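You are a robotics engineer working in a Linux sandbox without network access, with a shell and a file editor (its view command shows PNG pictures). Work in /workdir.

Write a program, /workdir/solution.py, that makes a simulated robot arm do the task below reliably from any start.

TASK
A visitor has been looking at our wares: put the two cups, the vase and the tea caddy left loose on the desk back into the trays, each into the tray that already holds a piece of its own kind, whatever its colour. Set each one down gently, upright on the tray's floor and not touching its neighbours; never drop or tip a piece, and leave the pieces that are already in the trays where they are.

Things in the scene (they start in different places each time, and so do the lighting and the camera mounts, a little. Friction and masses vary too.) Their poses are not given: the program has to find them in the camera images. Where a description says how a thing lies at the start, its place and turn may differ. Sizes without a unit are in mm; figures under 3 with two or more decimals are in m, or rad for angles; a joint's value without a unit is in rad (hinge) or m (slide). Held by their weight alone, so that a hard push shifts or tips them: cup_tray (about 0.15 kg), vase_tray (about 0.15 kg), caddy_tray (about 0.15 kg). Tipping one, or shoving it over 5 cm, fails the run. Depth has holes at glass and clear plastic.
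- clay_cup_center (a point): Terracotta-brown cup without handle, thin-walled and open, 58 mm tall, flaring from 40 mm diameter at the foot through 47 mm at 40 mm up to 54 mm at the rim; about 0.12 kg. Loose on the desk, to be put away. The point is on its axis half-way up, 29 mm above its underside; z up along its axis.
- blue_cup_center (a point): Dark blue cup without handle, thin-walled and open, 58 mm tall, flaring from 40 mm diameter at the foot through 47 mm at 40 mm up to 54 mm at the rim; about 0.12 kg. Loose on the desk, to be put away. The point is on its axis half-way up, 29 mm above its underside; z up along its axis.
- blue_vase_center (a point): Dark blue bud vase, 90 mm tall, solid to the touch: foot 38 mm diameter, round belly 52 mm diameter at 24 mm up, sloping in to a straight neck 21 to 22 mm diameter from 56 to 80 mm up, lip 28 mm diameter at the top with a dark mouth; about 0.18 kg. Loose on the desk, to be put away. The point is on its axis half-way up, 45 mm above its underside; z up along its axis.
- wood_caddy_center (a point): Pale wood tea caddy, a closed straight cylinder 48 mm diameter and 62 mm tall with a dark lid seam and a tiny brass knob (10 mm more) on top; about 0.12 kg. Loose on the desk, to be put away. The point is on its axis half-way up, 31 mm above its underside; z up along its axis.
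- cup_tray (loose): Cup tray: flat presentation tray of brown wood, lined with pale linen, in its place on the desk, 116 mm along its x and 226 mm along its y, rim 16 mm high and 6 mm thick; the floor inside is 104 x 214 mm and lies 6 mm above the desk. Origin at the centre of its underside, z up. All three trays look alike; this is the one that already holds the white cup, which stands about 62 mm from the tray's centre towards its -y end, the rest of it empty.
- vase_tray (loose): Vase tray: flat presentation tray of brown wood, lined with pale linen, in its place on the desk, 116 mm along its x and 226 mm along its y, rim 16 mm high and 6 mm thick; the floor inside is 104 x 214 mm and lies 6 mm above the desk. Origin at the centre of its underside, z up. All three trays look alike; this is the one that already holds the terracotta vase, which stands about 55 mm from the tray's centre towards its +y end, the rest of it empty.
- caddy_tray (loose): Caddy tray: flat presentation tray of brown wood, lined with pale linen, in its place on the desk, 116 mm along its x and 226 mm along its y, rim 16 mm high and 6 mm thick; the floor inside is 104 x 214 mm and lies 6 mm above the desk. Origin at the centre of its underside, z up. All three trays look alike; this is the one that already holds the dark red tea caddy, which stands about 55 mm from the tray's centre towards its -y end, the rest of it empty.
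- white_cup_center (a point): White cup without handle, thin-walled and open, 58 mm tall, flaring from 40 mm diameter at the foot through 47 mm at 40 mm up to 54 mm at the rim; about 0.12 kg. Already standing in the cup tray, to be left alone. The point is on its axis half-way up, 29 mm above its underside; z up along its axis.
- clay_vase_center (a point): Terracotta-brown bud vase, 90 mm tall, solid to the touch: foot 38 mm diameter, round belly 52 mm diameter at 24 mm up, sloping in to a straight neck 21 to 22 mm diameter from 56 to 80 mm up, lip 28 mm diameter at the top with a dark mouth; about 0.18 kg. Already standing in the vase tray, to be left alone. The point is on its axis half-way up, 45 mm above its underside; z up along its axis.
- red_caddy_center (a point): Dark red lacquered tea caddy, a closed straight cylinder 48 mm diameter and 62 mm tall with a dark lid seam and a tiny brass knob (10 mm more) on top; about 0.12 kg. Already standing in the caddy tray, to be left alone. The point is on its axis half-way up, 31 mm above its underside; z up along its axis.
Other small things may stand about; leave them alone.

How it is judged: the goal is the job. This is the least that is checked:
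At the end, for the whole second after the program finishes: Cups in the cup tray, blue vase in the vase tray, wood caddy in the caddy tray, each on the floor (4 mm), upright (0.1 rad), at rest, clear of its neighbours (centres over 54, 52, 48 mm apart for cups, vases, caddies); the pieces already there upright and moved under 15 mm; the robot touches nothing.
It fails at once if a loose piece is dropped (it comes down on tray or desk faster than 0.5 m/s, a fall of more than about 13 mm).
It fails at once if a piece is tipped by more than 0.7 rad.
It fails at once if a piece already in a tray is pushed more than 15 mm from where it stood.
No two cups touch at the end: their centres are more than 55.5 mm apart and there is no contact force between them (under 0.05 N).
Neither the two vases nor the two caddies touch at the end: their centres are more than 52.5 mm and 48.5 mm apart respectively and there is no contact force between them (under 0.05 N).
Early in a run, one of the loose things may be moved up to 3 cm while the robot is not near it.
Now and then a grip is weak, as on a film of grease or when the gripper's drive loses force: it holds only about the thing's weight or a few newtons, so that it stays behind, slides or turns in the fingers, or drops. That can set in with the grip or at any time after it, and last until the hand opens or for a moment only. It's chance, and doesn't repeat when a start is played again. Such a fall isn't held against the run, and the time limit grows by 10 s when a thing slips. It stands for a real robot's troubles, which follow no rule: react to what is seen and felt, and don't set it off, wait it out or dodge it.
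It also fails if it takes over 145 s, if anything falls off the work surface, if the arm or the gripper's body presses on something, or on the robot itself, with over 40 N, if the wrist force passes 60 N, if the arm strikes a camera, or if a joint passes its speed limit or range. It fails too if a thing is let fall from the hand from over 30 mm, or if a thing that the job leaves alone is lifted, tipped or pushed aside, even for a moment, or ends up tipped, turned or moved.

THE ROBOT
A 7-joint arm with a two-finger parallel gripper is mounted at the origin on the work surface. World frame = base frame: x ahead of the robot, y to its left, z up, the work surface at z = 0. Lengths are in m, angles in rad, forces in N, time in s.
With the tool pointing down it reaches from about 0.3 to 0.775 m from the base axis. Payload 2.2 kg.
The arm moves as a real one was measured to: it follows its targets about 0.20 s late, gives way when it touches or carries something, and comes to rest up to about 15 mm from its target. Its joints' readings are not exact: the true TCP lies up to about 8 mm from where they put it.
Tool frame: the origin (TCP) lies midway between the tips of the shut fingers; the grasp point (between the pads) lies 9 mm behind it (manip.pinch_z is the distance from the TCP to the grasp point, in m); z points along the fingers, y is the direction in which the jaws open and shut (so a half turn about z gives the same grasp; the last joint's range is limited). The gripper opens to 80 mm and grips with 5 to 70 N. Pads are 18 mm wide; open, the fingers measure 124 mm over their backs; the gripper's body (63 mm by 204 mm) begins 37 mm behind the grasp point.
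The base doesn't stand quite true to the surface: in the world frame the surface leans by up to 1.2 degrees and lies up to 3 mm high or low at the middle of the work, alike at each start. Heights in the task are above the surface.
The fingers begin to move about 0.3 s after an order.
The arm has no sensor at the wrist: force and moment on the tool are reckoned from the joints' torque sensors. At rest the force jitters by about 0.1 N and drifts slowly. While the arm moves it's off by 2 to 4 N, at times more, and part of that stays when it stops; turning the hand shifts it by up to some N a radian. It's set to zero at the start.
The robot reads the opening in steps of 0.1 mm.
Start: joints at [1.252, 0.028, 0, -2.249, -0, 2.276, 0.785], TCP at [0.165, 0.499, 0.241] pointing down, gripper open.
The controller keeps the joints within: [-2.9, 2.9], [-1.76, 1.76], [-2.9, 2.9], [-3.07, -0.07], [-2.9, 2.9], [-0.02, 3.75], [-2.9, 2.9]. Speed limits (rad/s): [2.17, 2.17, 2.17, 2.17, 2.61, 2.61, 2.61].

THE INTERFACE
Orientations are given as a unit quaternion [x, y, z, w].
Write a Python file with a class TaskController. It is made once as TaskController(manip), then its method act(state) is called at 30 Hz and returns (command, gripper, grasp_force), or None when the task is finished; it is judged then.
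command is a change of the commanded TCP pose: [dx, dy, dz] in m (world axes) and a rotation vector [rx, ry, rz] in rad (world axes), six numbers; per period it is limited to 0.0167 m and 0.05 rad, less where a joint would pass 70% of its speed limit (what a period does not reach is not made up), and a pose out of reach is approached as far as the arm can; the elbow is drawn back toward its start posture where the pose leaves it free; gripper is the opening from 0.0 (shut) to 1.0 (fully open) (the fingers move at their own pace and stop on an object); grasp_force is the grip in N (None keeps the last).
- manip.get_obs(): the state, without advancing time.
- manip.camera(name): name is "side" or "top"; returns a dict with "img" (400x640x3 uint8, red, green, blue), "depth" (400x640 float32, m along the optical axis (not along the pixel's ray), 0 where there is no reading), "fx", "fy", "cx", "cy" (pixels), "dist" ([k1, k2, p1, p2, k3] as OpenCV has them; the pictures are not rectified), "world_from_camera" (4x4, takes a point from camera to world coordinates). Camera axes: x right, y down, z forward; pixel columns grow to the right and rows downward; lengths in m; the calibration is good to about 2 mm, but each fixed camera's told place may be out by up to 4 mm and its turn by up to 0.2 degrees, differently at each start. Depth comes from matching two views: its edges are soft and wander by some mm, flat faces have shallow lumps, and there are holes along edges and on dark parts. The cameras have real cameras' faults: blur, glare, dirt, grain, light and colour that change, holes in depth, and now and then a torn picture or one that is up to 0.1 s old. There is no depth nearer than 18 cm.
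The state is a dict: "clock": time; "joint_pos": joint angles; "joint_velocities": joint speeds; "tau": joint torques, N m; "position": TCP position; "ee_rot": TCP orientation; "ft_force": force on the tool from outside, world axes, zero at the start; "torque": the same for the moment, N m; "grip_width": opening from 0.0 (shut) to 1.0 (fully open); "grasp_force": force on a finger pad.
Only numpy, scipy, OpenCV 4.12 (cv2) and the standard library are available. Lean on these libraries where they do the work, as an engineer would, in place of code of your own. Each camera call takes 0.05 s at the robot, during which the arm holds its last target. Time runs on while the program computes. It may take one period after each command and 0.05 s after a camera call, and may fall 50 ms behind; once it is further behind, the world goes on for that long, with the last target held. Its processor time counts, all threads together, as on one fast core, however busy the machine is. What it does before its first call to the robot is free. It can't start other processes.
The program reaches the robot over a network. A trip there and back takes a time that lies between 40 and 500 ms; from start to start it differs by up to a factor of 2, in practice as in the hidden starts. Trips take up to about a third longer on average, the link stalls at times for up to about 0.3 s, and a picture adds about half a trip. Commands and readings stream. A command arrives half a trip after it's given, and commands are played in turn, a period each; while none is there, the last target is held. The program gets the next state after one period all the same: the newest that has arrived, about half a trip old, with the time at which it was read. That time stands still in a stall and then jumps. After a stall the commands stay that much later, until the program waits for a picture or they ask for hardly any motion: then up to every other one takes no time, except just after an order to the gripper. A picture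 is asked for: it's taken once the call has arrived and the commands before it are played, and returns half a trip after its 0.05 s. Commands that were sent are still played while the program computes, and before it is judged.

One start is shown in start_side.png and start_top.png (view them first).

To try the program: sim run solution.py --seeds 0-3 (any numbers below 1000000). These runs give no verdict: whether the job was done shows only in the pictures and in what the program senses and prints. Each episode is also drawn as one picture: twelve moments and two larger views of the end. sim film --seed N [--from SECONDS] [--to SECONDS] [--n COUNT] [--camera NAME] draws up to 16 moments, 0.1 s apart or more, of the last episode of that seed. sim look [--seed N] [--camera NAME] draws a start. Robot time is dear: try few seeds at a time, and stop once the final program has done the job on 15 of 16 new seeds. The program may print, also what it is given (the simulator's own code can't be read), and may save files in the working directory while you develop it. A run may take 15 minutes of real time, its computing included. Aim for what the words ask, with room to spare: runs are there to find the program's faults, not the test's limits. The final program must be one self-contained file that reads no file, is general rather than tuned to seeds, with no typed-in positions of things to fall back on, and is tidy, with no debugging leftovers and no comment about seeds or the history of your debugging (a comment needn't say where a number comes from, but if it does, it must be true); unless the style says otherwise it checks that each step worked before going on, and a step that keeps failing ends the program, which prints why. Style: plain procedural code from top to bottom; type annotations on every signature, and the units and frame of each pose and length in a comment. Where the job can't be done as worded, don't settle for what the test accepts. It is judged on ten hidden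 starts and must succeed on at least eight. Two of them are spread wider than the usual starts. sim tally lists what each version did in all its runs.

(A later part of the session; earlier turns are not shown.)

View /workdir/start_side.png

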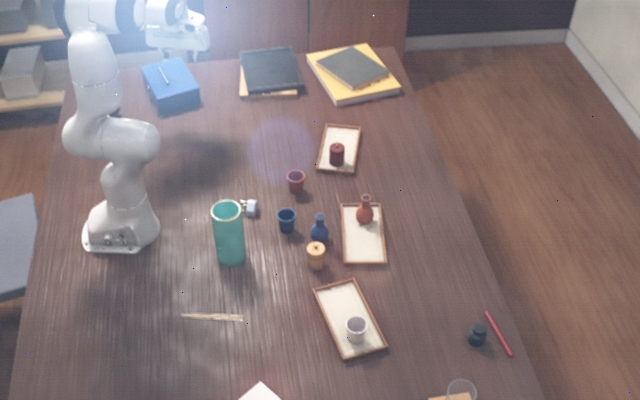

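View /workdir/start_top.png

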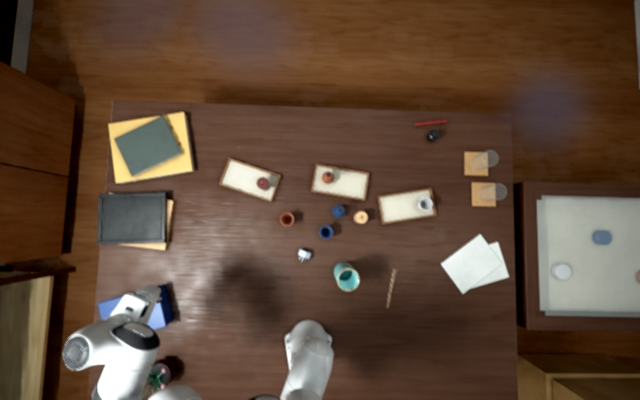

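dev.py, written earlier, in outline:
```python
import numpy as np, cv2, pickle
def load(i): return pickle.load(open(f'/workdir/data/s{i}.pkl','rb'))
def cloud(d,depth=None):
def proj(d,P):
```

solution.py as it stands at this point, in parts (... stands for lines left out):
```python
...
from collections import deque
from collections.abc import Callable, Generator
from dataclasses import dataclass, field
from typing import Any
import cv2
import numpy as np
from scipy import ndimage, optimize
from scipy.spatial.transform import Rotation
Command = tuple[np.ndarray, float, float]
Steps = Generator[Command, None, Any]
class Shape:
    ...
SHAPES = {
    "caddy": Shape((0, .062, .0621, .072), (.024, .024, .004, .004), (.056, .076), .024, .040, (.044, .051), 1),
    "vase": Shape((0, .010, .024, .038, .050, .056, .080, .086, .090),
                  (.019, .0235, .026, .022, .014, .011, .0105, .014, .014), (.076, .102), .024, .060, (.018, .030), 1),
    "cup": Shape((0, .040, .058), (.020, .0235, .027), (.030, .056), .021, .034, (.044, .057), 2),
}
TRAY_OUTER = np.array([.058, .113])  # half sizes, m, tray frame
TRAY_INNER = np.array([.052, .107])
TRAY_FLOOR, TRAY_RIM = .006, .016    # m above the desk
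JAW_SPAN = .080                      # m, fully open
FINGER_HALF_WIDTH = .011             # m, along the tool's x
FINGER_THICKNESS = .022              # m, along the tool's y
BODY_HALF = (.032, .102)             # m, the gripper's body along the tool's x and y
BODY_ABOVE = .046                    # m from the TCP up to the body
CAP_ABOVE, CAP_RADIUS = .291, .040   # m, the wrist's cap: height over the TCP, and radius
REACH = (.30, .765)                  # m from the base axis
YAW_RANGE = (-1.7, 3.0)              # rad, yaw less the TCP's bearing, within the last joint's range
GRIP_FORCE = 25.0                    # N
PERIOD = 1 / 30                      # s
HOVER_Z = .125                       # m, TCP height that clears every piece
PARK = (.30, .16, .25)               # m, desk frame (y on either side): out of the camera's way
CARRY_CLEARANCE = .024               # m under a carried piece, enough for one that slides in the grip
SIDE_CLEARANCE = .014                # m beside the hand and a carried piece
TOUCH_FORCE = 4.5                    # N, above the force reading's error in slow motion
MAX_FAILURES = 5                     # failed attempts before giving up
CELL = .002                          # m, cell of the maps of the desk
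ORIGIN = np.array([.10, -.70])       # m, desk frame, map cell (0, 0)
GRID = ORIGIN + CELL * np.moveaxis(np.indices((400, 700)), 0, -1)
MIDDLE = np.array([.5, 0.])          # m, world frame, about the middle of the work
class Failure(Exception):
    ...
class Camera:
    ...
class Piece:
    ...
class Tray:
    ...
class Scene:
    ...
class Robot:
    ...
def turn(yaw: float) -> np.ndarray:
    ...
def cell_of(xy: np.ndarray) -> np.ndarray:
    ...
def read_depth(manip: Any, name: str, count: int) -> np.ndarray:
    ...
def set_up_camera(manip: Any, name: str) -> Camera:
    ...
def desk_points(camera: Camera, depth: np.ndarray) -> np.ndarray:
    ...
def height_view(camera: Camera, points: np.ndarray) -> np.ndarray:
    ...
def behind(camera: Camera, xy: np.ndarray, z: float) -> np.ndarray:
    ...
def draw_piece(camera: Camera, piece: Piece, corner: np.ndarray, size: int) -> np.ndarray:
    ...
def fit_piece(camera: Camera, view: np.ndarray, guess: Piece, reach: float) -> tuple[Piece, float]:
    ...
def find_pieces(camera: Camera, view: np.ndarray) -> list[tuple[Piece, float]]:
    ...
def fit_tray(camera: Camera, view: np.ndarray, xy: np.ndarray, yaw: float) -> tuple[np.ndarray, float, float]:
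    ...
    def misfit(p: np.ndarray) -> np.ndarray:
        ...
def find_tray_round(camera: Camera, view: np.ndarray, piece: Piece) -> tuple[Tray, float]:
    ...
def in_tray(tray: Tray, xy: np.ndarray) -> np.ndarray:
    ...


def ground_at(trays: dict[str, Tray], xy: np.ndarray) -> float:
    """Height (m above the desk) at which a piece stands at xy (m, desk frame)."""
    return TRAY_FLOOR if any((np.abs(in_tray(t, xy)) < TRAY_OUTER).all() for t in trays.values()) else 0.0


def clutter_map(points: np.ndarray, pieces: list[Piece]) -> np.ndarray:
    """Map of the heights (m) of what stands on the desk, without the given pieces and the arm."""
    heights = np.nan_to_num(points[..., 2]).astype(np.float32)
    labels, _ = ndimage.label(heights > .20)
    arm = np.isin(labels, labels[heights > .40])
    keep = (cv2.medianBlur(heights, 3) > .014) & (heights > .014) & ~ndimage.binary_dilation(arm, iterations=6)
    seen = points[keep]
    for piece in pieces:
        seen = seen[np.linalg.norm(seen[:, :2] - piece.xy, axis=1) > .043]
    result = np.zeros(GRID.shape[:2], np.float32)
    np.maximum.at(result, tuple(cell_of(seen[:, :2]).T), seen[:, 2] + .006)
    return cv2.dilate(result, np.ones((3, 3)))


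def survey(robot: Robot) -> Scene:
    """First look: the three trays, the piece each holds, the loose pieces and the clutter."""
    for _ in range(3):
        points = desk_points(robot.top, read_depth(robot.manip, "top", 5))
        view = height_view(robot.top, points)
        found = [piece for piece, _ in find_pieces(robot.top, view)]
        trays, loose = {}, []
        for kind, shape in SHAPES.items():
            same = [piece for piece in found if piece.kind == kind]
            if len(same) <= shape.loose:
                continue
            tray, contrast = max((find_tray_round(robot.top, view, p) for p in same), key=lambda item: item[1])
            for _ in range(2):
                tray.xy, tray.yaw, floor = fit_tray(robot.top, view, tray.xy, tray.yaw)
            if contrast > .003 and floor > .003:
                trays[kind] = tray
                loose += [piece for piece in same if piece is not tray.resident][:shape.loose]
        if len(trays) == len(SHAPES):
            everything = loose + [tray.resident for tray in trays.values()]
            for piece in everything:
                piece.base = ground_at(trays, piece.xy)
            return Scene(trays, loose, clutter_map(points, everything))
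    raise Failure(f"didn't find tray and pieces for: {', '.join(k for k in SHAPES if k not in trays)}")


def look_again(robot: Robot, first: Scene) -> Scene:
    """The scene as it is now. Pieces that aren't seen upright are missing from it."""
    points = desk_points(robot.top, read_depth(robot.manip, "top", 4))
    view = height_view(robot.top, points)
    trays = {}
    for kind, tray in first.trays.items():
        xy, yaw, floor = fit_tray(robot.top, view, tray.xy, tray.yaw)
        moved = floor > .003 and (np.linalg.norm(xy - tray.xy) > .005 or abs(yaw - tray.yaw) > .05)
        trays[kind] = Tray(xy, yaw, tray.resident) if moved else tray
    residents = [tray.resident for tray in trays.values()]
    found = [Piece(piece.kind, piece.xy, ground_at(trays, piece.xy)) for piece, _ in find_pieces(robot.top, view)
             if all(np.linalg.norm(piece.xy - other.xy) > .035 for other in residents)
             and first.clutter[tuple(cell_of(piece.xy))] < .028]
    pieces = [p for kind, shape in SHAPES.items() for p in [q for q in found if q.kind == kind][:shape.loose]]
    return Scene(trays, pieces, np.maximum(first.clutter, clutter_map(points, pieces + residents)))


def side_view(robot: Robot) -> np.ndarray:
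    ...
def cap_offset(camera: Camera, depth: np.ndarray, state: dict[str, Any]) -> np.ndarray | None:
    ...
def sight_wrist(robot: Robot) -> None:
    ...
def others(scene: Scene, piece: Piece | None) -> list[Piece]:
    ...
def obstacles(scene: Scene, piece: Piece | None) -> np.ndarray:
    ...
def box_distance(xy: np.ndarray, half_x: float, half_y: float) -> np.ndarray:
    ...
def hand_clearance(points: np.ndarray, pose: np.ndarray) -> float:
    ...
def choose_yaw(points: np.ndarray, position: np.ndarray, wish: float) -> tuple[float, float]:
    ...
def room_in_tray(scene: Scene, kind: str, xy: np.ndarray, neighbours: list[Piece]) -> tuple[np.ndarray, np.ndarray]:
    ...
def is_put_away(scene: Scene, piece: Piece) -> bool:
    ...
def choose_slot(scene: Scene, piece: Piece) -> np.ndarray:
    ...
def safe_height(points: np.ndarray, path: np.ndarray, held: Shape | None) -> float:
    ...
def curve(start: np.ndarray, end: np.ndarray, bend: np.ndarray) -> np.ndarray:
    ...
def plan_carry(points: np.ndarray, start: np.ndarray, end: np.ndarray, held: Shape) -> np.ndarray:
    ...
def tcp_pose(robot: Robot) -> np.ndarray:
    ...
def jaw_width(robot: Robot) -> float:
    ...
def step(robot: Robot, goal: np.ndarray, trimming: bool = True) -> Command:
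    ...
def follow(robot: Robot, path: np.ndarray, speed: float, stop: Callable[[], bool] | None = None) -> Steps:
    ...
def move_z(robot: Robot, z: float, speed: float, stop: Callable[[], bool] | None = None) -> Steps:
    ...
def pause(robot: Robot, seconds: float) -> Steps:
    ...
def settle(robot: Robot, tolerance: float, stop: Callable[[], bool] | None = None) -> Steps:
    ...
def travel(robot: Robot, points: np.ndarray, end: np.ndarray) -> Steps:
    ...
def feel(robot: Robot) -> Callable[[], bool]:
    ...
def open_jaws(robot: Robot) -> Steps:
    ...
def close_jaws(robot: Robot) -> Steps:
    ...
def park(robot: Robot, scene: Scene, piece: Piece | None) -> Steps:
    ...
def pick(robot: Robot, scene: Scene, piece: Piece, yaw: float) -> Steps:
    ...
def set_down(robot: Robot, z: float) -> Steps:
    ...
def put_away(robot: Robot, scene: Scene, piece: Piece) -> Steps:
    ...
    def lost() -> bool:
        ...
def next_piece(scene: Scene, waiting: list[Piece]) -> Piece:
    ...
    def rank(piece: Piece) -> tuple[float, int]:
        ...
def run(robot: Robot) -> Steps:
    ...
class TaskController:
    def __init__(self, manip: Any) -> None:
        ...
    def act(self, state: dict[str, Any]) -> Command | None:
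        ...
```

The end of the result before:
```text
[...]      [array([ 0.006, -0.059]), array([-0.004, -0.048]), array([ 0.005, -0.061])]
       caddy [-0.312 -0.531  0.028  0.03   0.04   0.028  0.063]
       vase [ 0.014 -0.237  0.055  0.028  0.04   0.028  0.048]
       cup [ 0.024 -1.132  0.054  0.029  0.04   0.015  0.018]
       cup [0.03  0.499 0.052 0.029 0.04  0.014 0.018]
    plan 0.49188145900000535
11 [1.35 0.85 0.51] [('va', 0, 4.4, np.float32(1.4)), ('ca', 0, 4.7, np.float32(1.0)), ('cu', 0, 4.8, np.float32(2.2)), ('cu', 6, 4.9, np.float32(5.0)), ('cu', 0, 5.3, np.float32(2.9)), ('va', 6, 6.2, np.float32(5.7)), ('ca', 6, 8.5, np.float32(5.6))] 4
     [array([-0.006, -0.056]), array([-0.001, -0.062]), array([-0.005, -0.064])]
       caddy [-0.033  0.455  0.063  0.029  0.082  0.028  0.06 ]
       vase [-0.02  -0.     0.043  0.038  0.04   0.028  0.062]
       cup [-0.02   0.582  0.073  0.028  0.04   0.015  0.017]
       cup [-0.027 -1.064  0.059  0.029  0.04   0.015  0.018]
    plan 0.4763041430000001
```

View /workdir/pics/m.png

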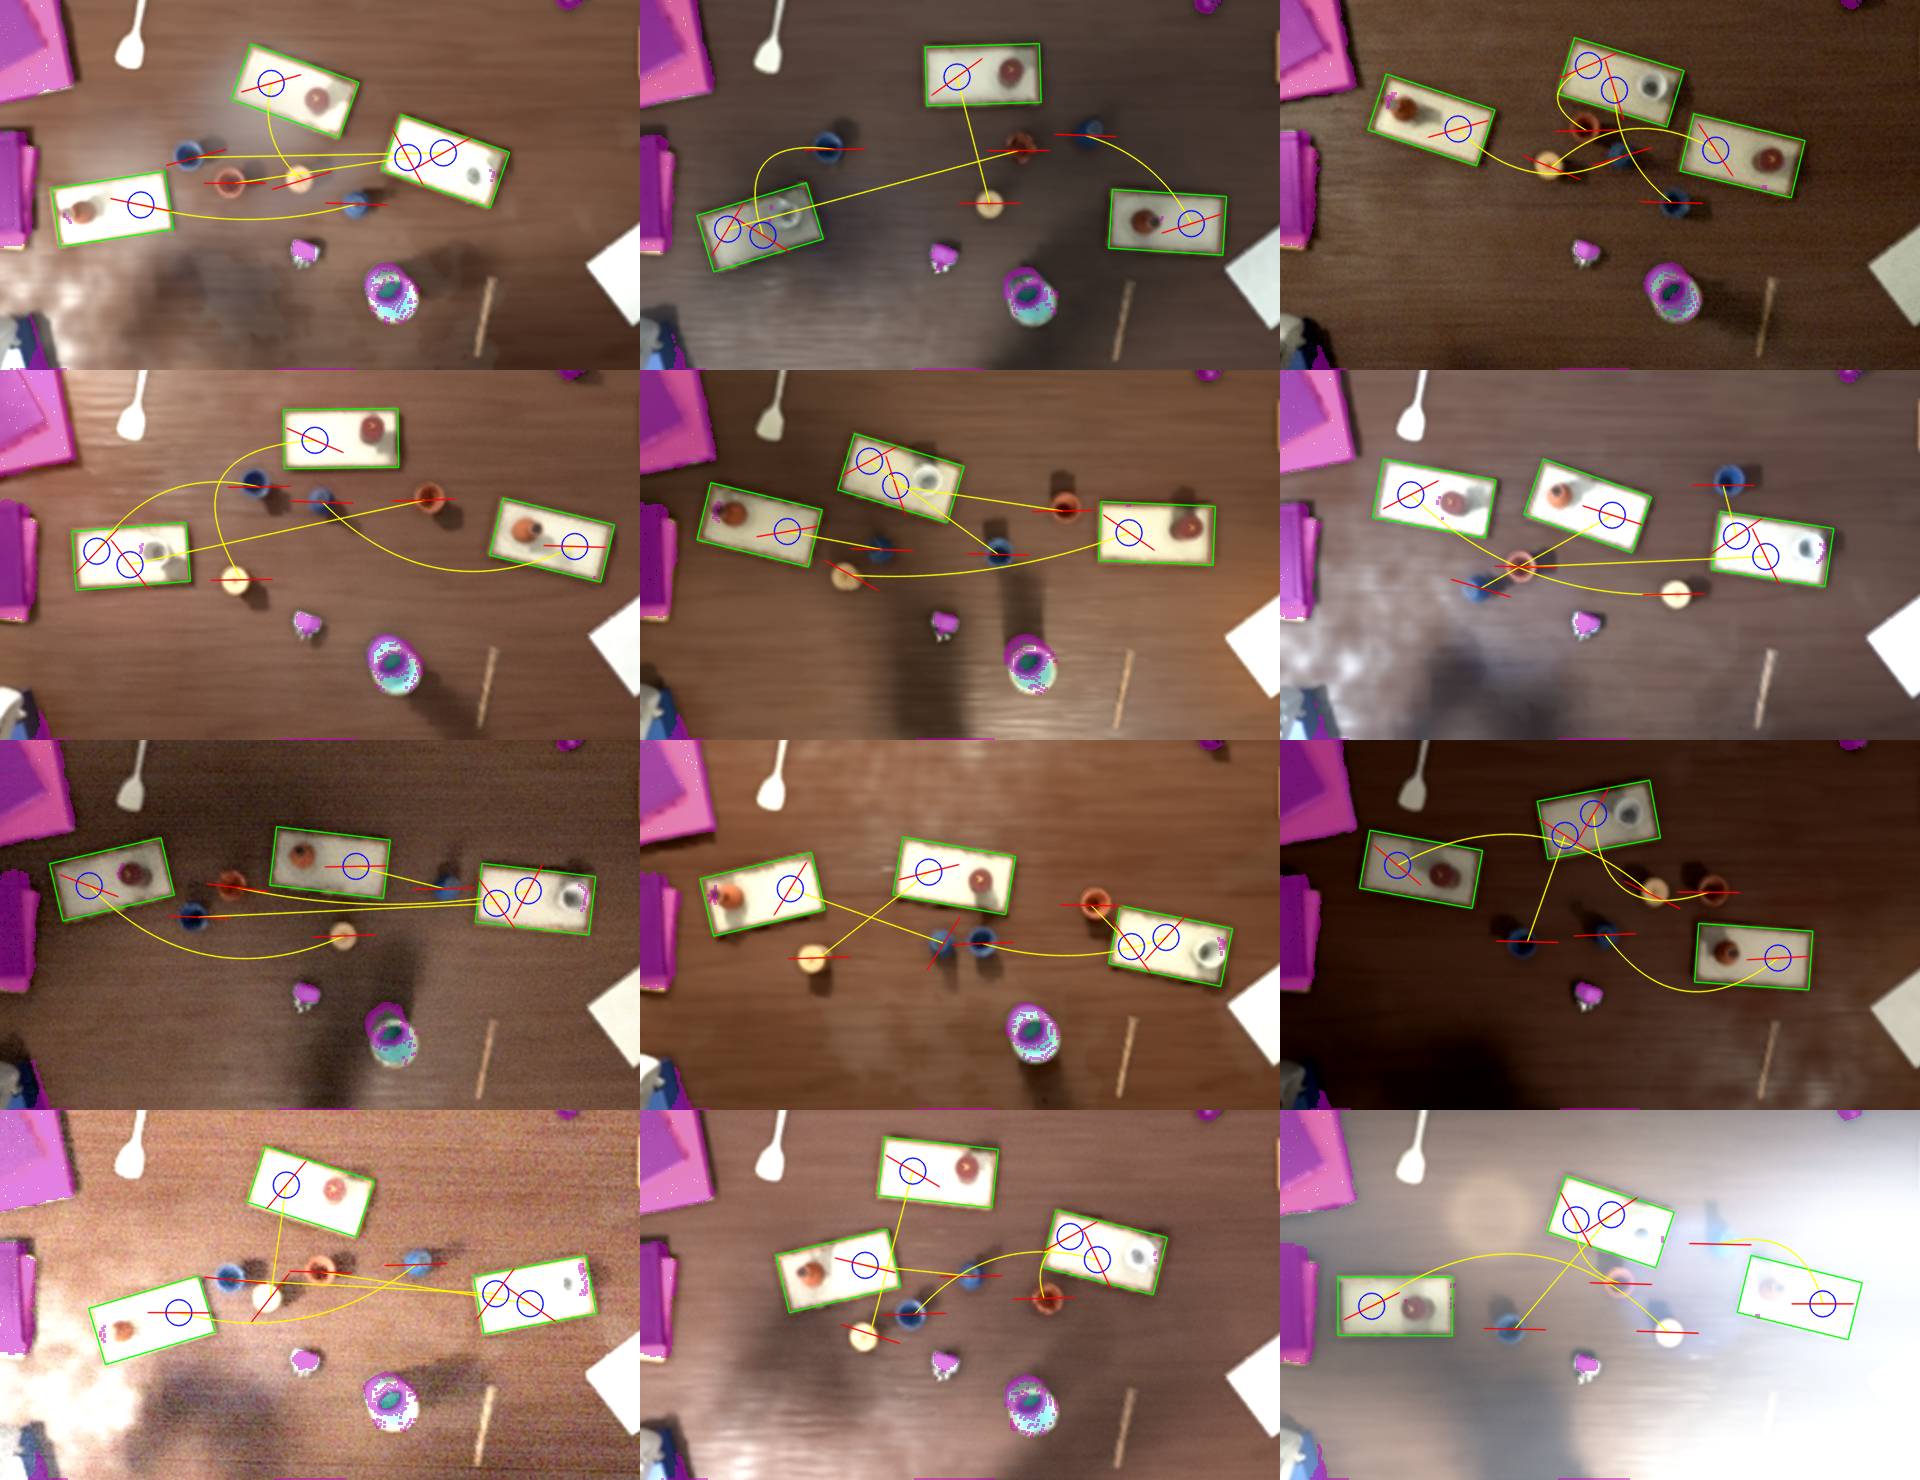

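```bash
cd /workdir; python3 - <<'E'
s=open('solution.py').read()
s=s.replace('''    for piece in pieces:
        seen = seen[np.linalg.norm(seen[:, :2] - piece.xy, axis=1) > .043]
''','''    # The depth smears a piece's edges along the lines of sight, so its whole outline is left out.
    for piece in pieces:
        shape = SHAPES[piece.kind]
        for z in piece.base + np.linspace(0, shape.heights[-1], 3):
            sights = camera.eye[:2] + (seen[:, :2] - camera.eye[:2]) * (camera.eye[2] - z) / (camera.eye[2] - seen[:, 2:])
            seen = seen[np.linalg.norm(sights - piece.xy, axis=1) > max(shape.radii) + .016]
''').replace("def clutter_map(points","def clutter_map(camera: Camera, points").replace("clutter_map(points,","clutter_map(robot.top, points,")
open('solution.py','w').write(s)
E
cat > wrap.txt <<'E'


_Inner = TaskController
import pickle as _pk, os as _os, traceback as _tb
class _M:
    def __init__(s, m, o): s.m=m; s.o=o; s.pinch_z=m.pinch_z
    def get_obs(s): return s.m.get_obs()
    def camera(s, n):
        d=s.m.camera(n); r=s.o.c.robot
        s.o.pics.append(dict(d,name=n,st=s.m.get_obs(),k=len(s.o.log)))
        return d
class TaskController:
    def __init__(s, m): s.log=[]; s.pics=[]; s.c=_Inner(_M(m,s))
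    def act(s, st):
        try: out=s.c.act(st)
        except Exception: print(_tb.format_exc()); out=None
        r=s.c.robot
        s.log.append(dict(st,goal=r.goal.copy(),pose=tcp_pose(r),trim=r.trim.copy(),off=r.offset.copy(),op=r.opening))
        if out is None:
            n='/workdir/data/r_%d.pkl'%_os.getpid(); print('LOG',n,st['clock']); _pk.dump((s.log,s.pics),open(n,'wb'))
        return out
E
cat > go.sh <<'E'
cat solution.py wrap.txt > logged.py
sim run logged.py --seeds $1 | tee out.txt | sed 's/np.float64//g; s/array//g'
python3 - <<'P'
import re,os
for blk in re.split(r'(?m)^(?=seed \d+: )',open('out.txt').read()):
    a=re.match(r'seed (\d+)',blk); b=re.search(r'LOG (\S+)',blk)
    if a and b: os.rename(b[1],f'data/run{a[1]}.pkl')
P
cat out.txt >> all_out.txt
E
df -h /workdir | tail -1; bash go.sh 0-1
```

```text
/dev/vda        252G  2.2G   79G   3% /
seed 0: stopped at 85.63 s: the program stopped with an error, or used up its computing time (85.63 s, 1.32 s of it while the program computed)
  peaks (forces smoothed over 0.04 s; joint_speed as a share of its limit): {'wrist_N': 10.39, 'joint_speed': 0.59}
  printed:
    Traceback (most recent call last):
      File "/workdir/logged.py", line 799, in act
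        n='/workdir/data/r_%d.pkl'%_os.getpid(); print('LOG',n,st['clock']); _pk.dump((s.log,s.pics),open(n,'wb'))
                                                                             ~~~~~~~~^^^^^^^^^^^^^^^^^^^^^^^^^^^^^
    OSError: [Errno 27] File too large
    scene 0.0 [('caddy', [0.4784, 0.0362], 0.0), ('vase', [0.4322, -0.0731], 0.0), ('cup', [0.5237, 0.2457], 0.0), ('cup', [0.4728, 0.1684], 0.0)]
    Piece(kind='caddy', xy=([0.47838392, 0.03617305]), base=0.0) slot [0.6715 0.0976 0.046 ] yaws 1.26 1.24 room 0.047 0.07 z 0.08
    side [([-7.5, -3.1,  5.4]), ([-6.3, -5.9,  6.7])] offset [-0.0003 -0.0017  0.0028]
    grip caddy 0.0474 12.5333
    offset [-0.005  -0.0003  0.001 ]
    touch [-0.0011  0.0003 -0.0004  0.0002] 18.2167
    scene 21.6 [('caddy', [0.6742, 0.0966], 0.006), ('vase', [0.4317, -0.0733], 0.0), ('cup', [0.5334, 0.2614], 0.0), ('cup', [0.4724, 0.1682], 0.0)]
    Piece(kind='vase', xy=([ 0.43166467, -0.07333865]), base=0.0) slot [0.4295 0.3588 0.066 ] yaws -0.03 -0.28 room 0.063 0.03 z 0.1
    side [([-7.9,  1.7,  5.9]), ([-10.7, -10.6,  17.7])] offset [-0.0019  0.0027  0.0033]
    grip vase 0.0213 31.5167
    offset [ 0.0028 -0.0041  0.0016]
    touch [-0.0022 -0.0022  0.0098 -0.    ] 39.9167
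    scene 42.9 [('caddy', [0.6738, 0.0974], 0.006), ('vase', [0.4235, 0.3603], 0.006), ('cup', [0.5339, 0.2608], 0.0), ('cup', [0.472, 0.1692], 0.0)]
    Piece(kind='cup', xy=([0.53389035, 0.26083145]), base=0.0) slot [ 0.5335 -0.2471  0.04  ] yaws 0.03 0.43 room 0.034 0.029 z 0.116
    side [([-7.8,  5.5,  7.8]), ([-6.2, -0.3,  8.8])] offset [-0.0013 -0.0047  0.002 ]
    grip cup 0.0457 52.1583
    offset [-0.0032  0.0027  0.002 ]
    touch [ 0.0016  0.     -0.0033 -0.0006] 60.6917
    scene 63.7 [('caddy', [0.6735, 0.0969], 0.006), ('vase', [0.4232, 0.3605], 0.006), ('cup', [0.5368, -0.2447], 0.006), ('cup', [0.4724, 0.1689], 0.0)]
    Piece(kind='cup', xy=([0.47236193, 0.16888183]), base=0.0) slot [ 0.5239 -0.1761  0.04  ] yaws 0.0 -1.06 room 0.109 0.028 z 0.074
    side [([-7.9, -2.6,  6.3]), ([-6.8, -1.4,  6.7])] offset [ 0.0001 -0.0034  0.0032]
    grip cup 0.0468 74.975
    offset [-0.0056  0.0035  0.0026]
    touch [-0.0006 -0.0004  0.0005  0.0043] 81.1917
    scene 84.5 [('caddy', [0.6735, 0.098], 0.006), ('vase', [0.4235, 0.3604], 0.006), ('cup', [0.5362, -0.2452], 0.006), ('cup', [0.5273, -0.1731], 0.006)]
    Done: every piece is seen standing in its tray.
    LOG /workdir/data/r_8428.pkl 84.45
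seed 1: stopped at 80.88 s: the program stopped with an error, or used up its computing time (80.88 s, 1.23 s of it while the program computed)
  peaks (forces smoothed over 0.04 s; joint_speed as a share of its limit): {'wrist_N': 6.86, 'joint_speed': 0.52}
  printed:
    Traceback (most recent call last):
      File "/workdir/logged.py", line 799, in act
        n='/workdir/data/r_%d.pkl'%_os.getpid(); print('LOG',n,st['clock']); _pk.dump((s.log,s.pics),open(n,'wb'))
                                                                             ~~~~~~~~^^^^^^^^^^^^^^^^^^^^^^^^^^^^^
    OSError: [Errno 27] File too large
    scene 0.0 [('caddy', [0.4323, -0.0599], 0.0), ('vase', [0.5667, -0.2513], 0.0), ('cup', [0.5406, 0.2499], 0.0), ('cup', [0.5371, -0.1175], 0.0)]
    Piece(kind='caddy', xy=([ 0.43225809, -0.05993194]), base=0.0) slot [0.686  0.0057 0.046 ] yaws 1.2 1.19 room 0.03 0.063 z 0.08
    side [([  1.6, -10.3,   6.3]), ([ 3. , -4. ,  6.9])] offset [-0.0084  0.0052  0.0011]
    grip caddy 0.0474 11.875
    offset [-0.0122  0.0048 -0.0023]
    touch [-0.0005 -0.     -0.0007 -0.0002] 17.5167
    scene 20.9 [('caddy', [0.6861, 0.009], 0.006), ('vase', [0.5673, -0.2516], 0.0), ('cup', [0.5396, 0.2515], 0.0), ('cup', [0.5283, -0.1365], 0.0)]
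    Piece(kind='vase', xy=([ 0.56733513, -0.25162128]), base=0.0) slot [ 0.3924 -0.4632  0.066 ] yaws -0.04 -0.41 room 0.034 0.028 z 0.1
    side [([  4.6, -11.4,   9.9]), ([ -1.5, -34.3,  22.5])] offset [-0.0107  0.0086 -0.0029]
    grip vase 0.021 29.7333
    offset [-0.0104  0.008  -0.0015]
    touch [-0.0026  0.0031  0.0013  0.0026] 35.6833
    scene 38.9 [('caddy', [0.6869, 0.0091], 0.006), ('vase', [0.3916, -0.4613], 0.006), ('cup', [0.5397, 0.2496], 0.0), ('cup', [0.5282, -0.1363], 0.0)]
    Piece(kind='cup', xy=([0.53972861, 0.24964968]), base=0.0) slot [0.3688 0.3932 0.04  ] yaws 0.01 -0.56 room 0.093 0.029 z 0.086
    side [([  4. , -13.5,   7.1]), ([ 4. , -7.1,  5.9])] offset [-0.0081 -0.0022 -0.0003]
    grip cup 0.0451 47.6417
    offset [-0.0053 -0.0035  0.0012]
    touch [ 0.0009  0.0021 -0.0062 -0.0001] 55.2167
    scene 58.2 [('caddy', [0.686, 0.0088], 0.006), ('vase', [0.3923, -0.4596], 0.006), ('cup', [0.37, 0.3971], 0.006), ('cup', [0.5288, -0.1361], 0.0)]
    Piece(kind='cup', xy=([ 0.52880413, -0.13610579]), base=0.0) slot [0.3796 0.4676 0.04  ] yaws -0.03 1.11 room 0.118 0.029 z 0.122
    side [([  5.2, -10.9,   7.1]), ([  7.4, -15. ,  10. ])] offset [-0.0119  0.0071 -0.0005]
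    grip cup 0.0485 68.5167
    offset [-0.0052 -0.0036  0.0018]
    touch [-0.0007 -0.0007  0.0012 -0.0034] 77.1333
    scene 80.2 [('caddy', [0.6867, 0.0093], 0.006), ('vase', [0.3924, -0.4613], 0.006), ('cup', [0.37, 0.3973], 0.006), ('cup', [0.3802, 0.4691], 0.006)]
    Done: every piece is seen standing in its tray.
    LOG /workdir/data/r_8427.pkl 80.1667
seed 0 drawn, picture: /workdir/pics/film_15_0.png
seed 1 drawn, picture: /workdir/pics/film_15_1.png
2 run
```

```bash
cd /workdir; ls -la data/run*; rm data/run*; python3 - <<'E'
s=open('wrap.txt').read()
s=s.replace("dict(d,name=n,","dict(d,depth=(d['depth'][40:,120:520]*1e4).clip(0,65535).astype('u2'),img=cv2.imencode('.jpg',d['img'])[1],name=n,")
open('wrap.txt','w').write(s)
E
cat >> dev.py <<'E'
def loadrun(s):
    L,P=pickle.load(open(f'/workdir/data/run{s}.pkl','rb'))
    for d in P:
        z=np.zeros((400,640),'f4'); z[40:,120:520]=d['depth']/1e4; d['depth']=z
    return L,P
def plotrun(s,t0=0,t1=999,path='pics/p.png'):
    L,P=loadrun(s); L=[l for l in L if t0<=l['clock']<=t1]; g=lambda k:np.array([l[k] for l in L]); t=g('clock')
    plot(path,t,[('z',np.clip(np.c_[g('goal')[:,2],g('pose')[:,2]],0,.16)),('err',np.clip((g('goal')-g('pose'))[:,:3],-.015,.015)),('trim',g('trim')[:,:3]),('F',g('ft_force')),('w',g('grip_width')*80),('gf',g('grasp_force'))])
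E
bash go.sh 2-3
```

View /workdir/pics/film_15_0.png

```text
-rw-r--r-- 1 agent agent 67108864 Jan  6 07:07 data/run0.pkl
-rw-r--r-- 1 agent agent 67108864 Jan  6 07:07 data/run1.pkl
seed 2: ran (82.03 s, 1.61 s of it while the program computed)
  peaks (forces smoothed over 0.04 s; joint_speed as a share of its limit): {'wrist_N': 3.55, 'joint_speed': 0.56}
  printed:
    scene 0.0 [('caddy', [0.5041, 0.0967], 0.0), ('vase', [0.5256, -0.0447], 0.0), ('cup', [0.434, -0.1446], 0.0), ('cup', [0.5769, 0.0257], 0.0)]
    Piece(kind='caddy', xy=([0.50409101, 0.09673177]), base=0.0) slot [ 0.539  -0.2322  0.046 ] yaws 1.53 1.49 room 0.032 0.057 z 0.122
    side [([4.4, 2.8, 5.9]), ([ 4. , -0.1,  8.2])] offset [-0.0013 -0.0042  0.0038]
    grip caddy 0.0474 12.0083
    offset [-0.0055  0.0032  0.003 ]
    touch [ 0.0003  0.0003 -0.0004 -0.0023] 19.15
    scene 22.6 [('caddy', [0.5421, -0.2355], 0.006), ('vase', [0.5358, -0.0228], 0.0), ('cup', [0.4345, -0.1446], 0.0), ('cup', [0.5777, 0.0255], 0.0)]
    Piece(kind='vase', xy=([ 0.53576256, -0.02278993]), base=0.0) slot [0.5809 0.2818 0.066 ] yaws 0.82 0.83 room 0.026 0.071 z 0.142
    side [([ 0.6,  4.6, 11.8]), ([ 4.2, -0.3, 12.8])] offset [-0.0049  0.0001  0.0043]
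    grip vase 0.0212 30.9
    offset [-0.0005 -0.0042  0.0028]
    touch [0.0011 0.     0.0023 0.0017] 37.7333
    scene 40.9 [('caddy', [0.5415, -0.2356], 0.006), ('vase', [0.5817, 0.2832], 0.006), ('cup', [0.4345, -0.1445], 0.0), ('cup', [0.5774, 0.0258], 0.0)]
    Piece(kind='cup', xy=([ 0.43454242, -0.1444979 ]), base=0.0) slot [ 0.658  -0.0288  0.04  ] yaws -0.02 -1.26 room 0.067 0.029 z 0.116
    side [([4.1, 5.5, 5.2]), ([ 4.9, -0.7,  9.2])] offset [-0.0069  0.001   0.0038]
    grip cup 0.0461 51.3417
    offset [-0.005   0.0009  0.0023]
    touch [-0.0001 -0.      0.001  -0.0011] 58.1833
    scene 61.5 [('caddy', [0.5422, -0.2353], 0.006), ('vase', [0.5823, 0.282], 0.006), ('cup', [0.6595, -0.0235], 0.006), ('cup', [0.5777, 0.0265], 0.0)]
    Piece(kind='cup', xy=([0.57769007, 0.02652365]), base=0.0) slot [0.711  0.0221 0.04  ] yaws 0.03 0.49 room 0.043 0.029 z 0.074
    side [([ 3.7, -0.5, 10.5]), ([ 3.9, -1.4,  9.1])] offset [-0.0049 -0.0004  0.0036]
    grip cup 0.0461 71.2917
    offset [-0.005  -0.0014  0.0012]
    touch [-0.0013 -0.0007  0.0002  0.0037] 76.1333
    scene 79.6 [('caddy', [0.5423, -0.2356], 0.006), ('vase', [0.5825, 0.2831], 0.006), ('cup', [0.6606, -0.0239], 0.006), ('cup', [0.7155, 0.0217], 0.006)]
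    Done: every piece is seen standing in its tray.
    LOG /workdir/data/r_15681.pkl 79.5667
seed 3: ran (85.28 s, 1.47 s of it while the program computed)
  peaks (forces smoothed over 0.04 s; joint_speed as a share of its limit): {'wrist_N': 3.05, 'joint_speed': 0.57}
  printed:
    scene 0.0 [('caddy', [0.4192, 0.1565], 0.0), ('vase', [0.5749, -0.0064], 0.0), ('cup', [0.5781, -0.2091], 0.0), ('cup', [0.6046, 0.1219], 0.0)]
    Piece(kind='caddy', xy=([0.41921789, 0.15645132]), base=0.0) slot [0.699  0.0087 0.046 ] yaws 1.22 1.03 room 0.099 0.031 z 0.08
    side [([ 6.1, -3.3,  7.7]), ([ 5.8, -3.9,  8.4])] offset [-0.0022 -0.0069  0.001 ]
    grip caddy 0.0472 11.9
    offset [-0.008  -0.0028  0.0003]
    touch [-0.0009 -0.      0.0006  0.001 ] 18.3917
    scene 21.8 [('caddy', [0.6995, 0.0088], 0.006), ('vase', [0.5749, -0.0064], 0.0), ('cup', [0.6053, 0.1215], 0.0), ('cup', [0.5579, -0.2095], 0.0)]
    Piece(kind='vase', xy=([ 0.57489648, -0.00640317]), base=0.0) slot [ 0.4861 -0.5109  0.066 ] yaws -0.03 -0.03 room 0.042 0.038 z 0.1
    side [([-2.8, -4.1,  9. ]), ([ -4.6, -10.2,  14.4])] offset [-0.0064 -0.0024  0.002 ]
    grip vase 0.0209 30.6917
    offset [-0.0063  0.0045  0.0022]
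    touch [-0.0012  0.0011  0.0016  0.0052] 37.9917
    scene 41.4 [('caddy', [0.7002, 0.0087], 0.006), ('vase', [0.4859, -0.5107], 0.006), ('cup', [0.5581, -0.2092], 0.0), ('cup', [0.6043, 0.1207], 0.0)]
    Piece(kind='cup', xy=([ 0.55812733, -0.20918932]), base=0.0) slot [0.4505 0.3789 0.04  ] yaws 0.02 -0.92 room 0.107 0.029 z 0.122
    side [([-3.1, -7.9, 10.6]), ([ -8.1, -14.6,  13.7])] offset [-0.0059  0.0012  0.0016]
    grip cup 0.0469 50.0
    offset [-0.0021 -0.0086  0.0005]
    touch [-0.0003 -0.0006  0.0019  0.0016] 58.6917
    scene 61.7 [('caddy', [0.7009, 0.0093], 0.006), ('vase', [0.4865, -0.5103], 0.006), ('cup', [0.4489, 0.3843], 0.006), ('cup', [0.6052, 0.121], 0.0)]
    Piece(kind='cup', xy=([0.60520143, 0.120958  ]), base=0.0) slot [0.4769 0.4454 0.04  ] yaws 0.02 0.97 room 0.059 0.028 z 0.122
    side [([-1.6, -4.2,  9.2]), ([-2.6, -7.9, 11.3])] offset [-0.0053 -0.0039  0.0002]
    grip cup 0.0478 72.0667
    offset [-0.0018 -0.0083  0.0004]
    touch [-0.0001 -0.      0.001   0.0002] 79.5417
    scene 82.7 [('caddy', [0.6995, 0.0093], 0.006), ('vase', [0.486, -0.5106], 0.006), ('cup', [0.4489, 0.3832], 0.006), ('cup', [0.4754, 0.4464], 0.006)]
    Done: every piece is seen standing in its tray.
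    LOG /workdir/data/r_15682.pkl 82.7
seed 2 drawn, picture: /workdir/pics/film_17_2.png
seed 3 drawn, picture: /workdir/pics/film_17_3.png
2 run
```

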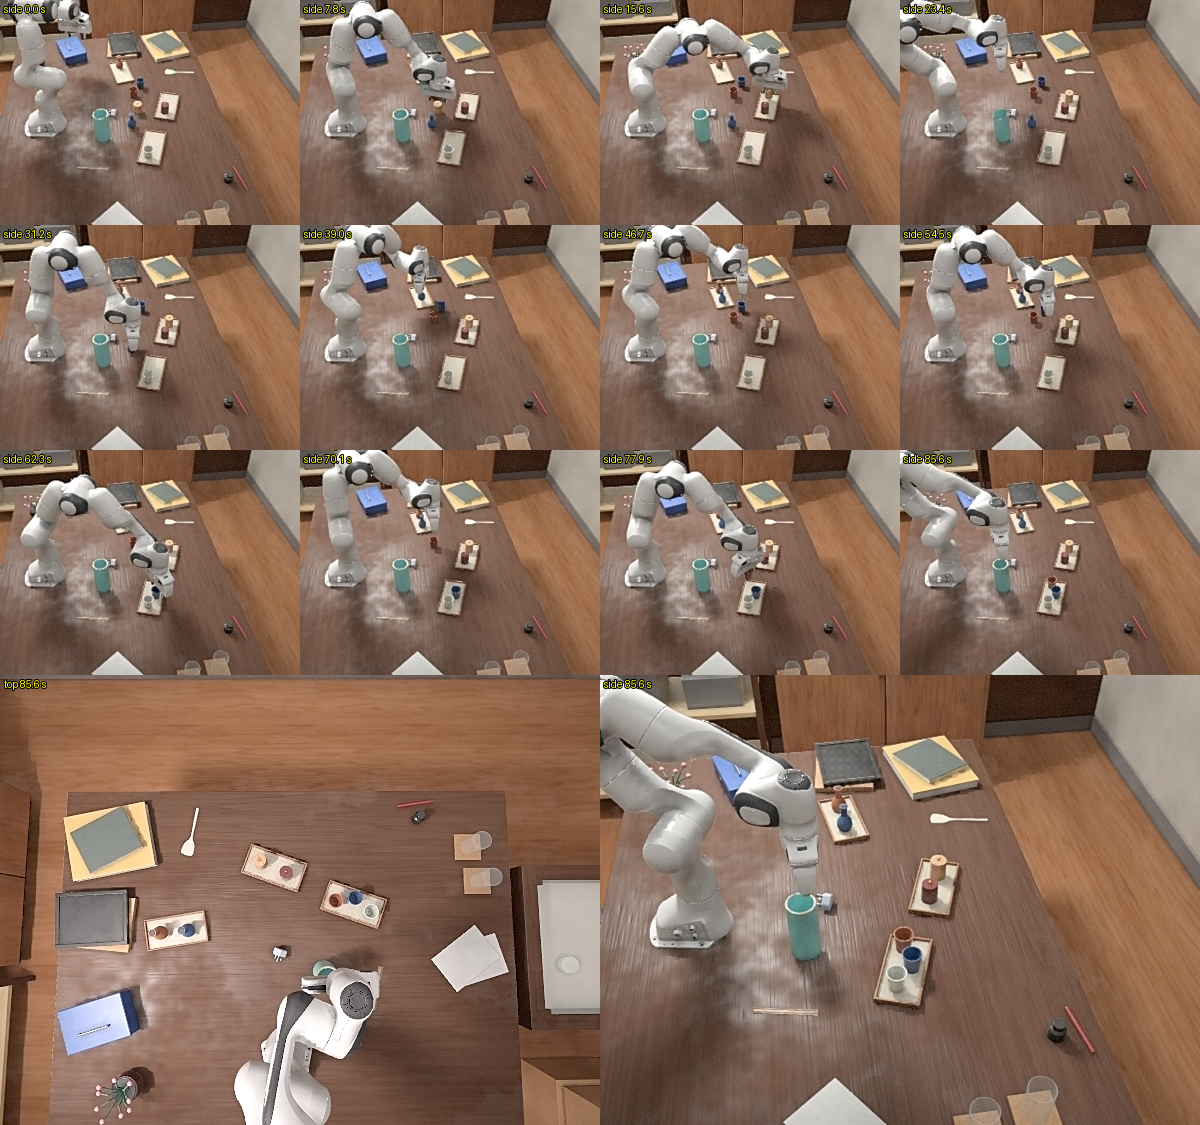

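```bash
cd /workdir; python3 -c "
from dev import *
plotrun(3,25,64)
rows=[]
for s,xy in ((2,(.526,-.045)),(3,(.578,-.209))):
  L,P=loadrun(s); P=[d for d in P if d['name']=='side']; print([round(d['st']['clock'],1) for d in P])
  u,v=proj(P[0],[*xy,.04])[0].astype(int)
  rows.append(np.hstack([cv2.resize(cv2.imdecode(d['img'],1)[v-35:v+25,u-25:u+25,::-1],None,fx=4,fy=4,interpolation=cv2.INTER_CUBIC) for d in (P[0],P[1],P[3],P[4],P[5],P[7],P[9],P[11])]))
cv2.imwrite('pics/m.png',np.vstack(rows))
"
```

View /workdir/pics/p.png

View /workdir/pics/m.png

```text
[0.5, 2.0, 2.2, 5.0, 5.2, 23.8, 24.0, 26.7, 26.9, 42.0, 42.2, 44.8, 45.0, 62.6, 62.8, 65.5, 65.7]
[0.6, 2.2, 2.4, 5.0, 5.3, 23.0, 23.2, 25.8, 26.1, 42.8, 43.0, 45.2, 45.4, 63.0, 63.2, 65.7, 65.9]
```

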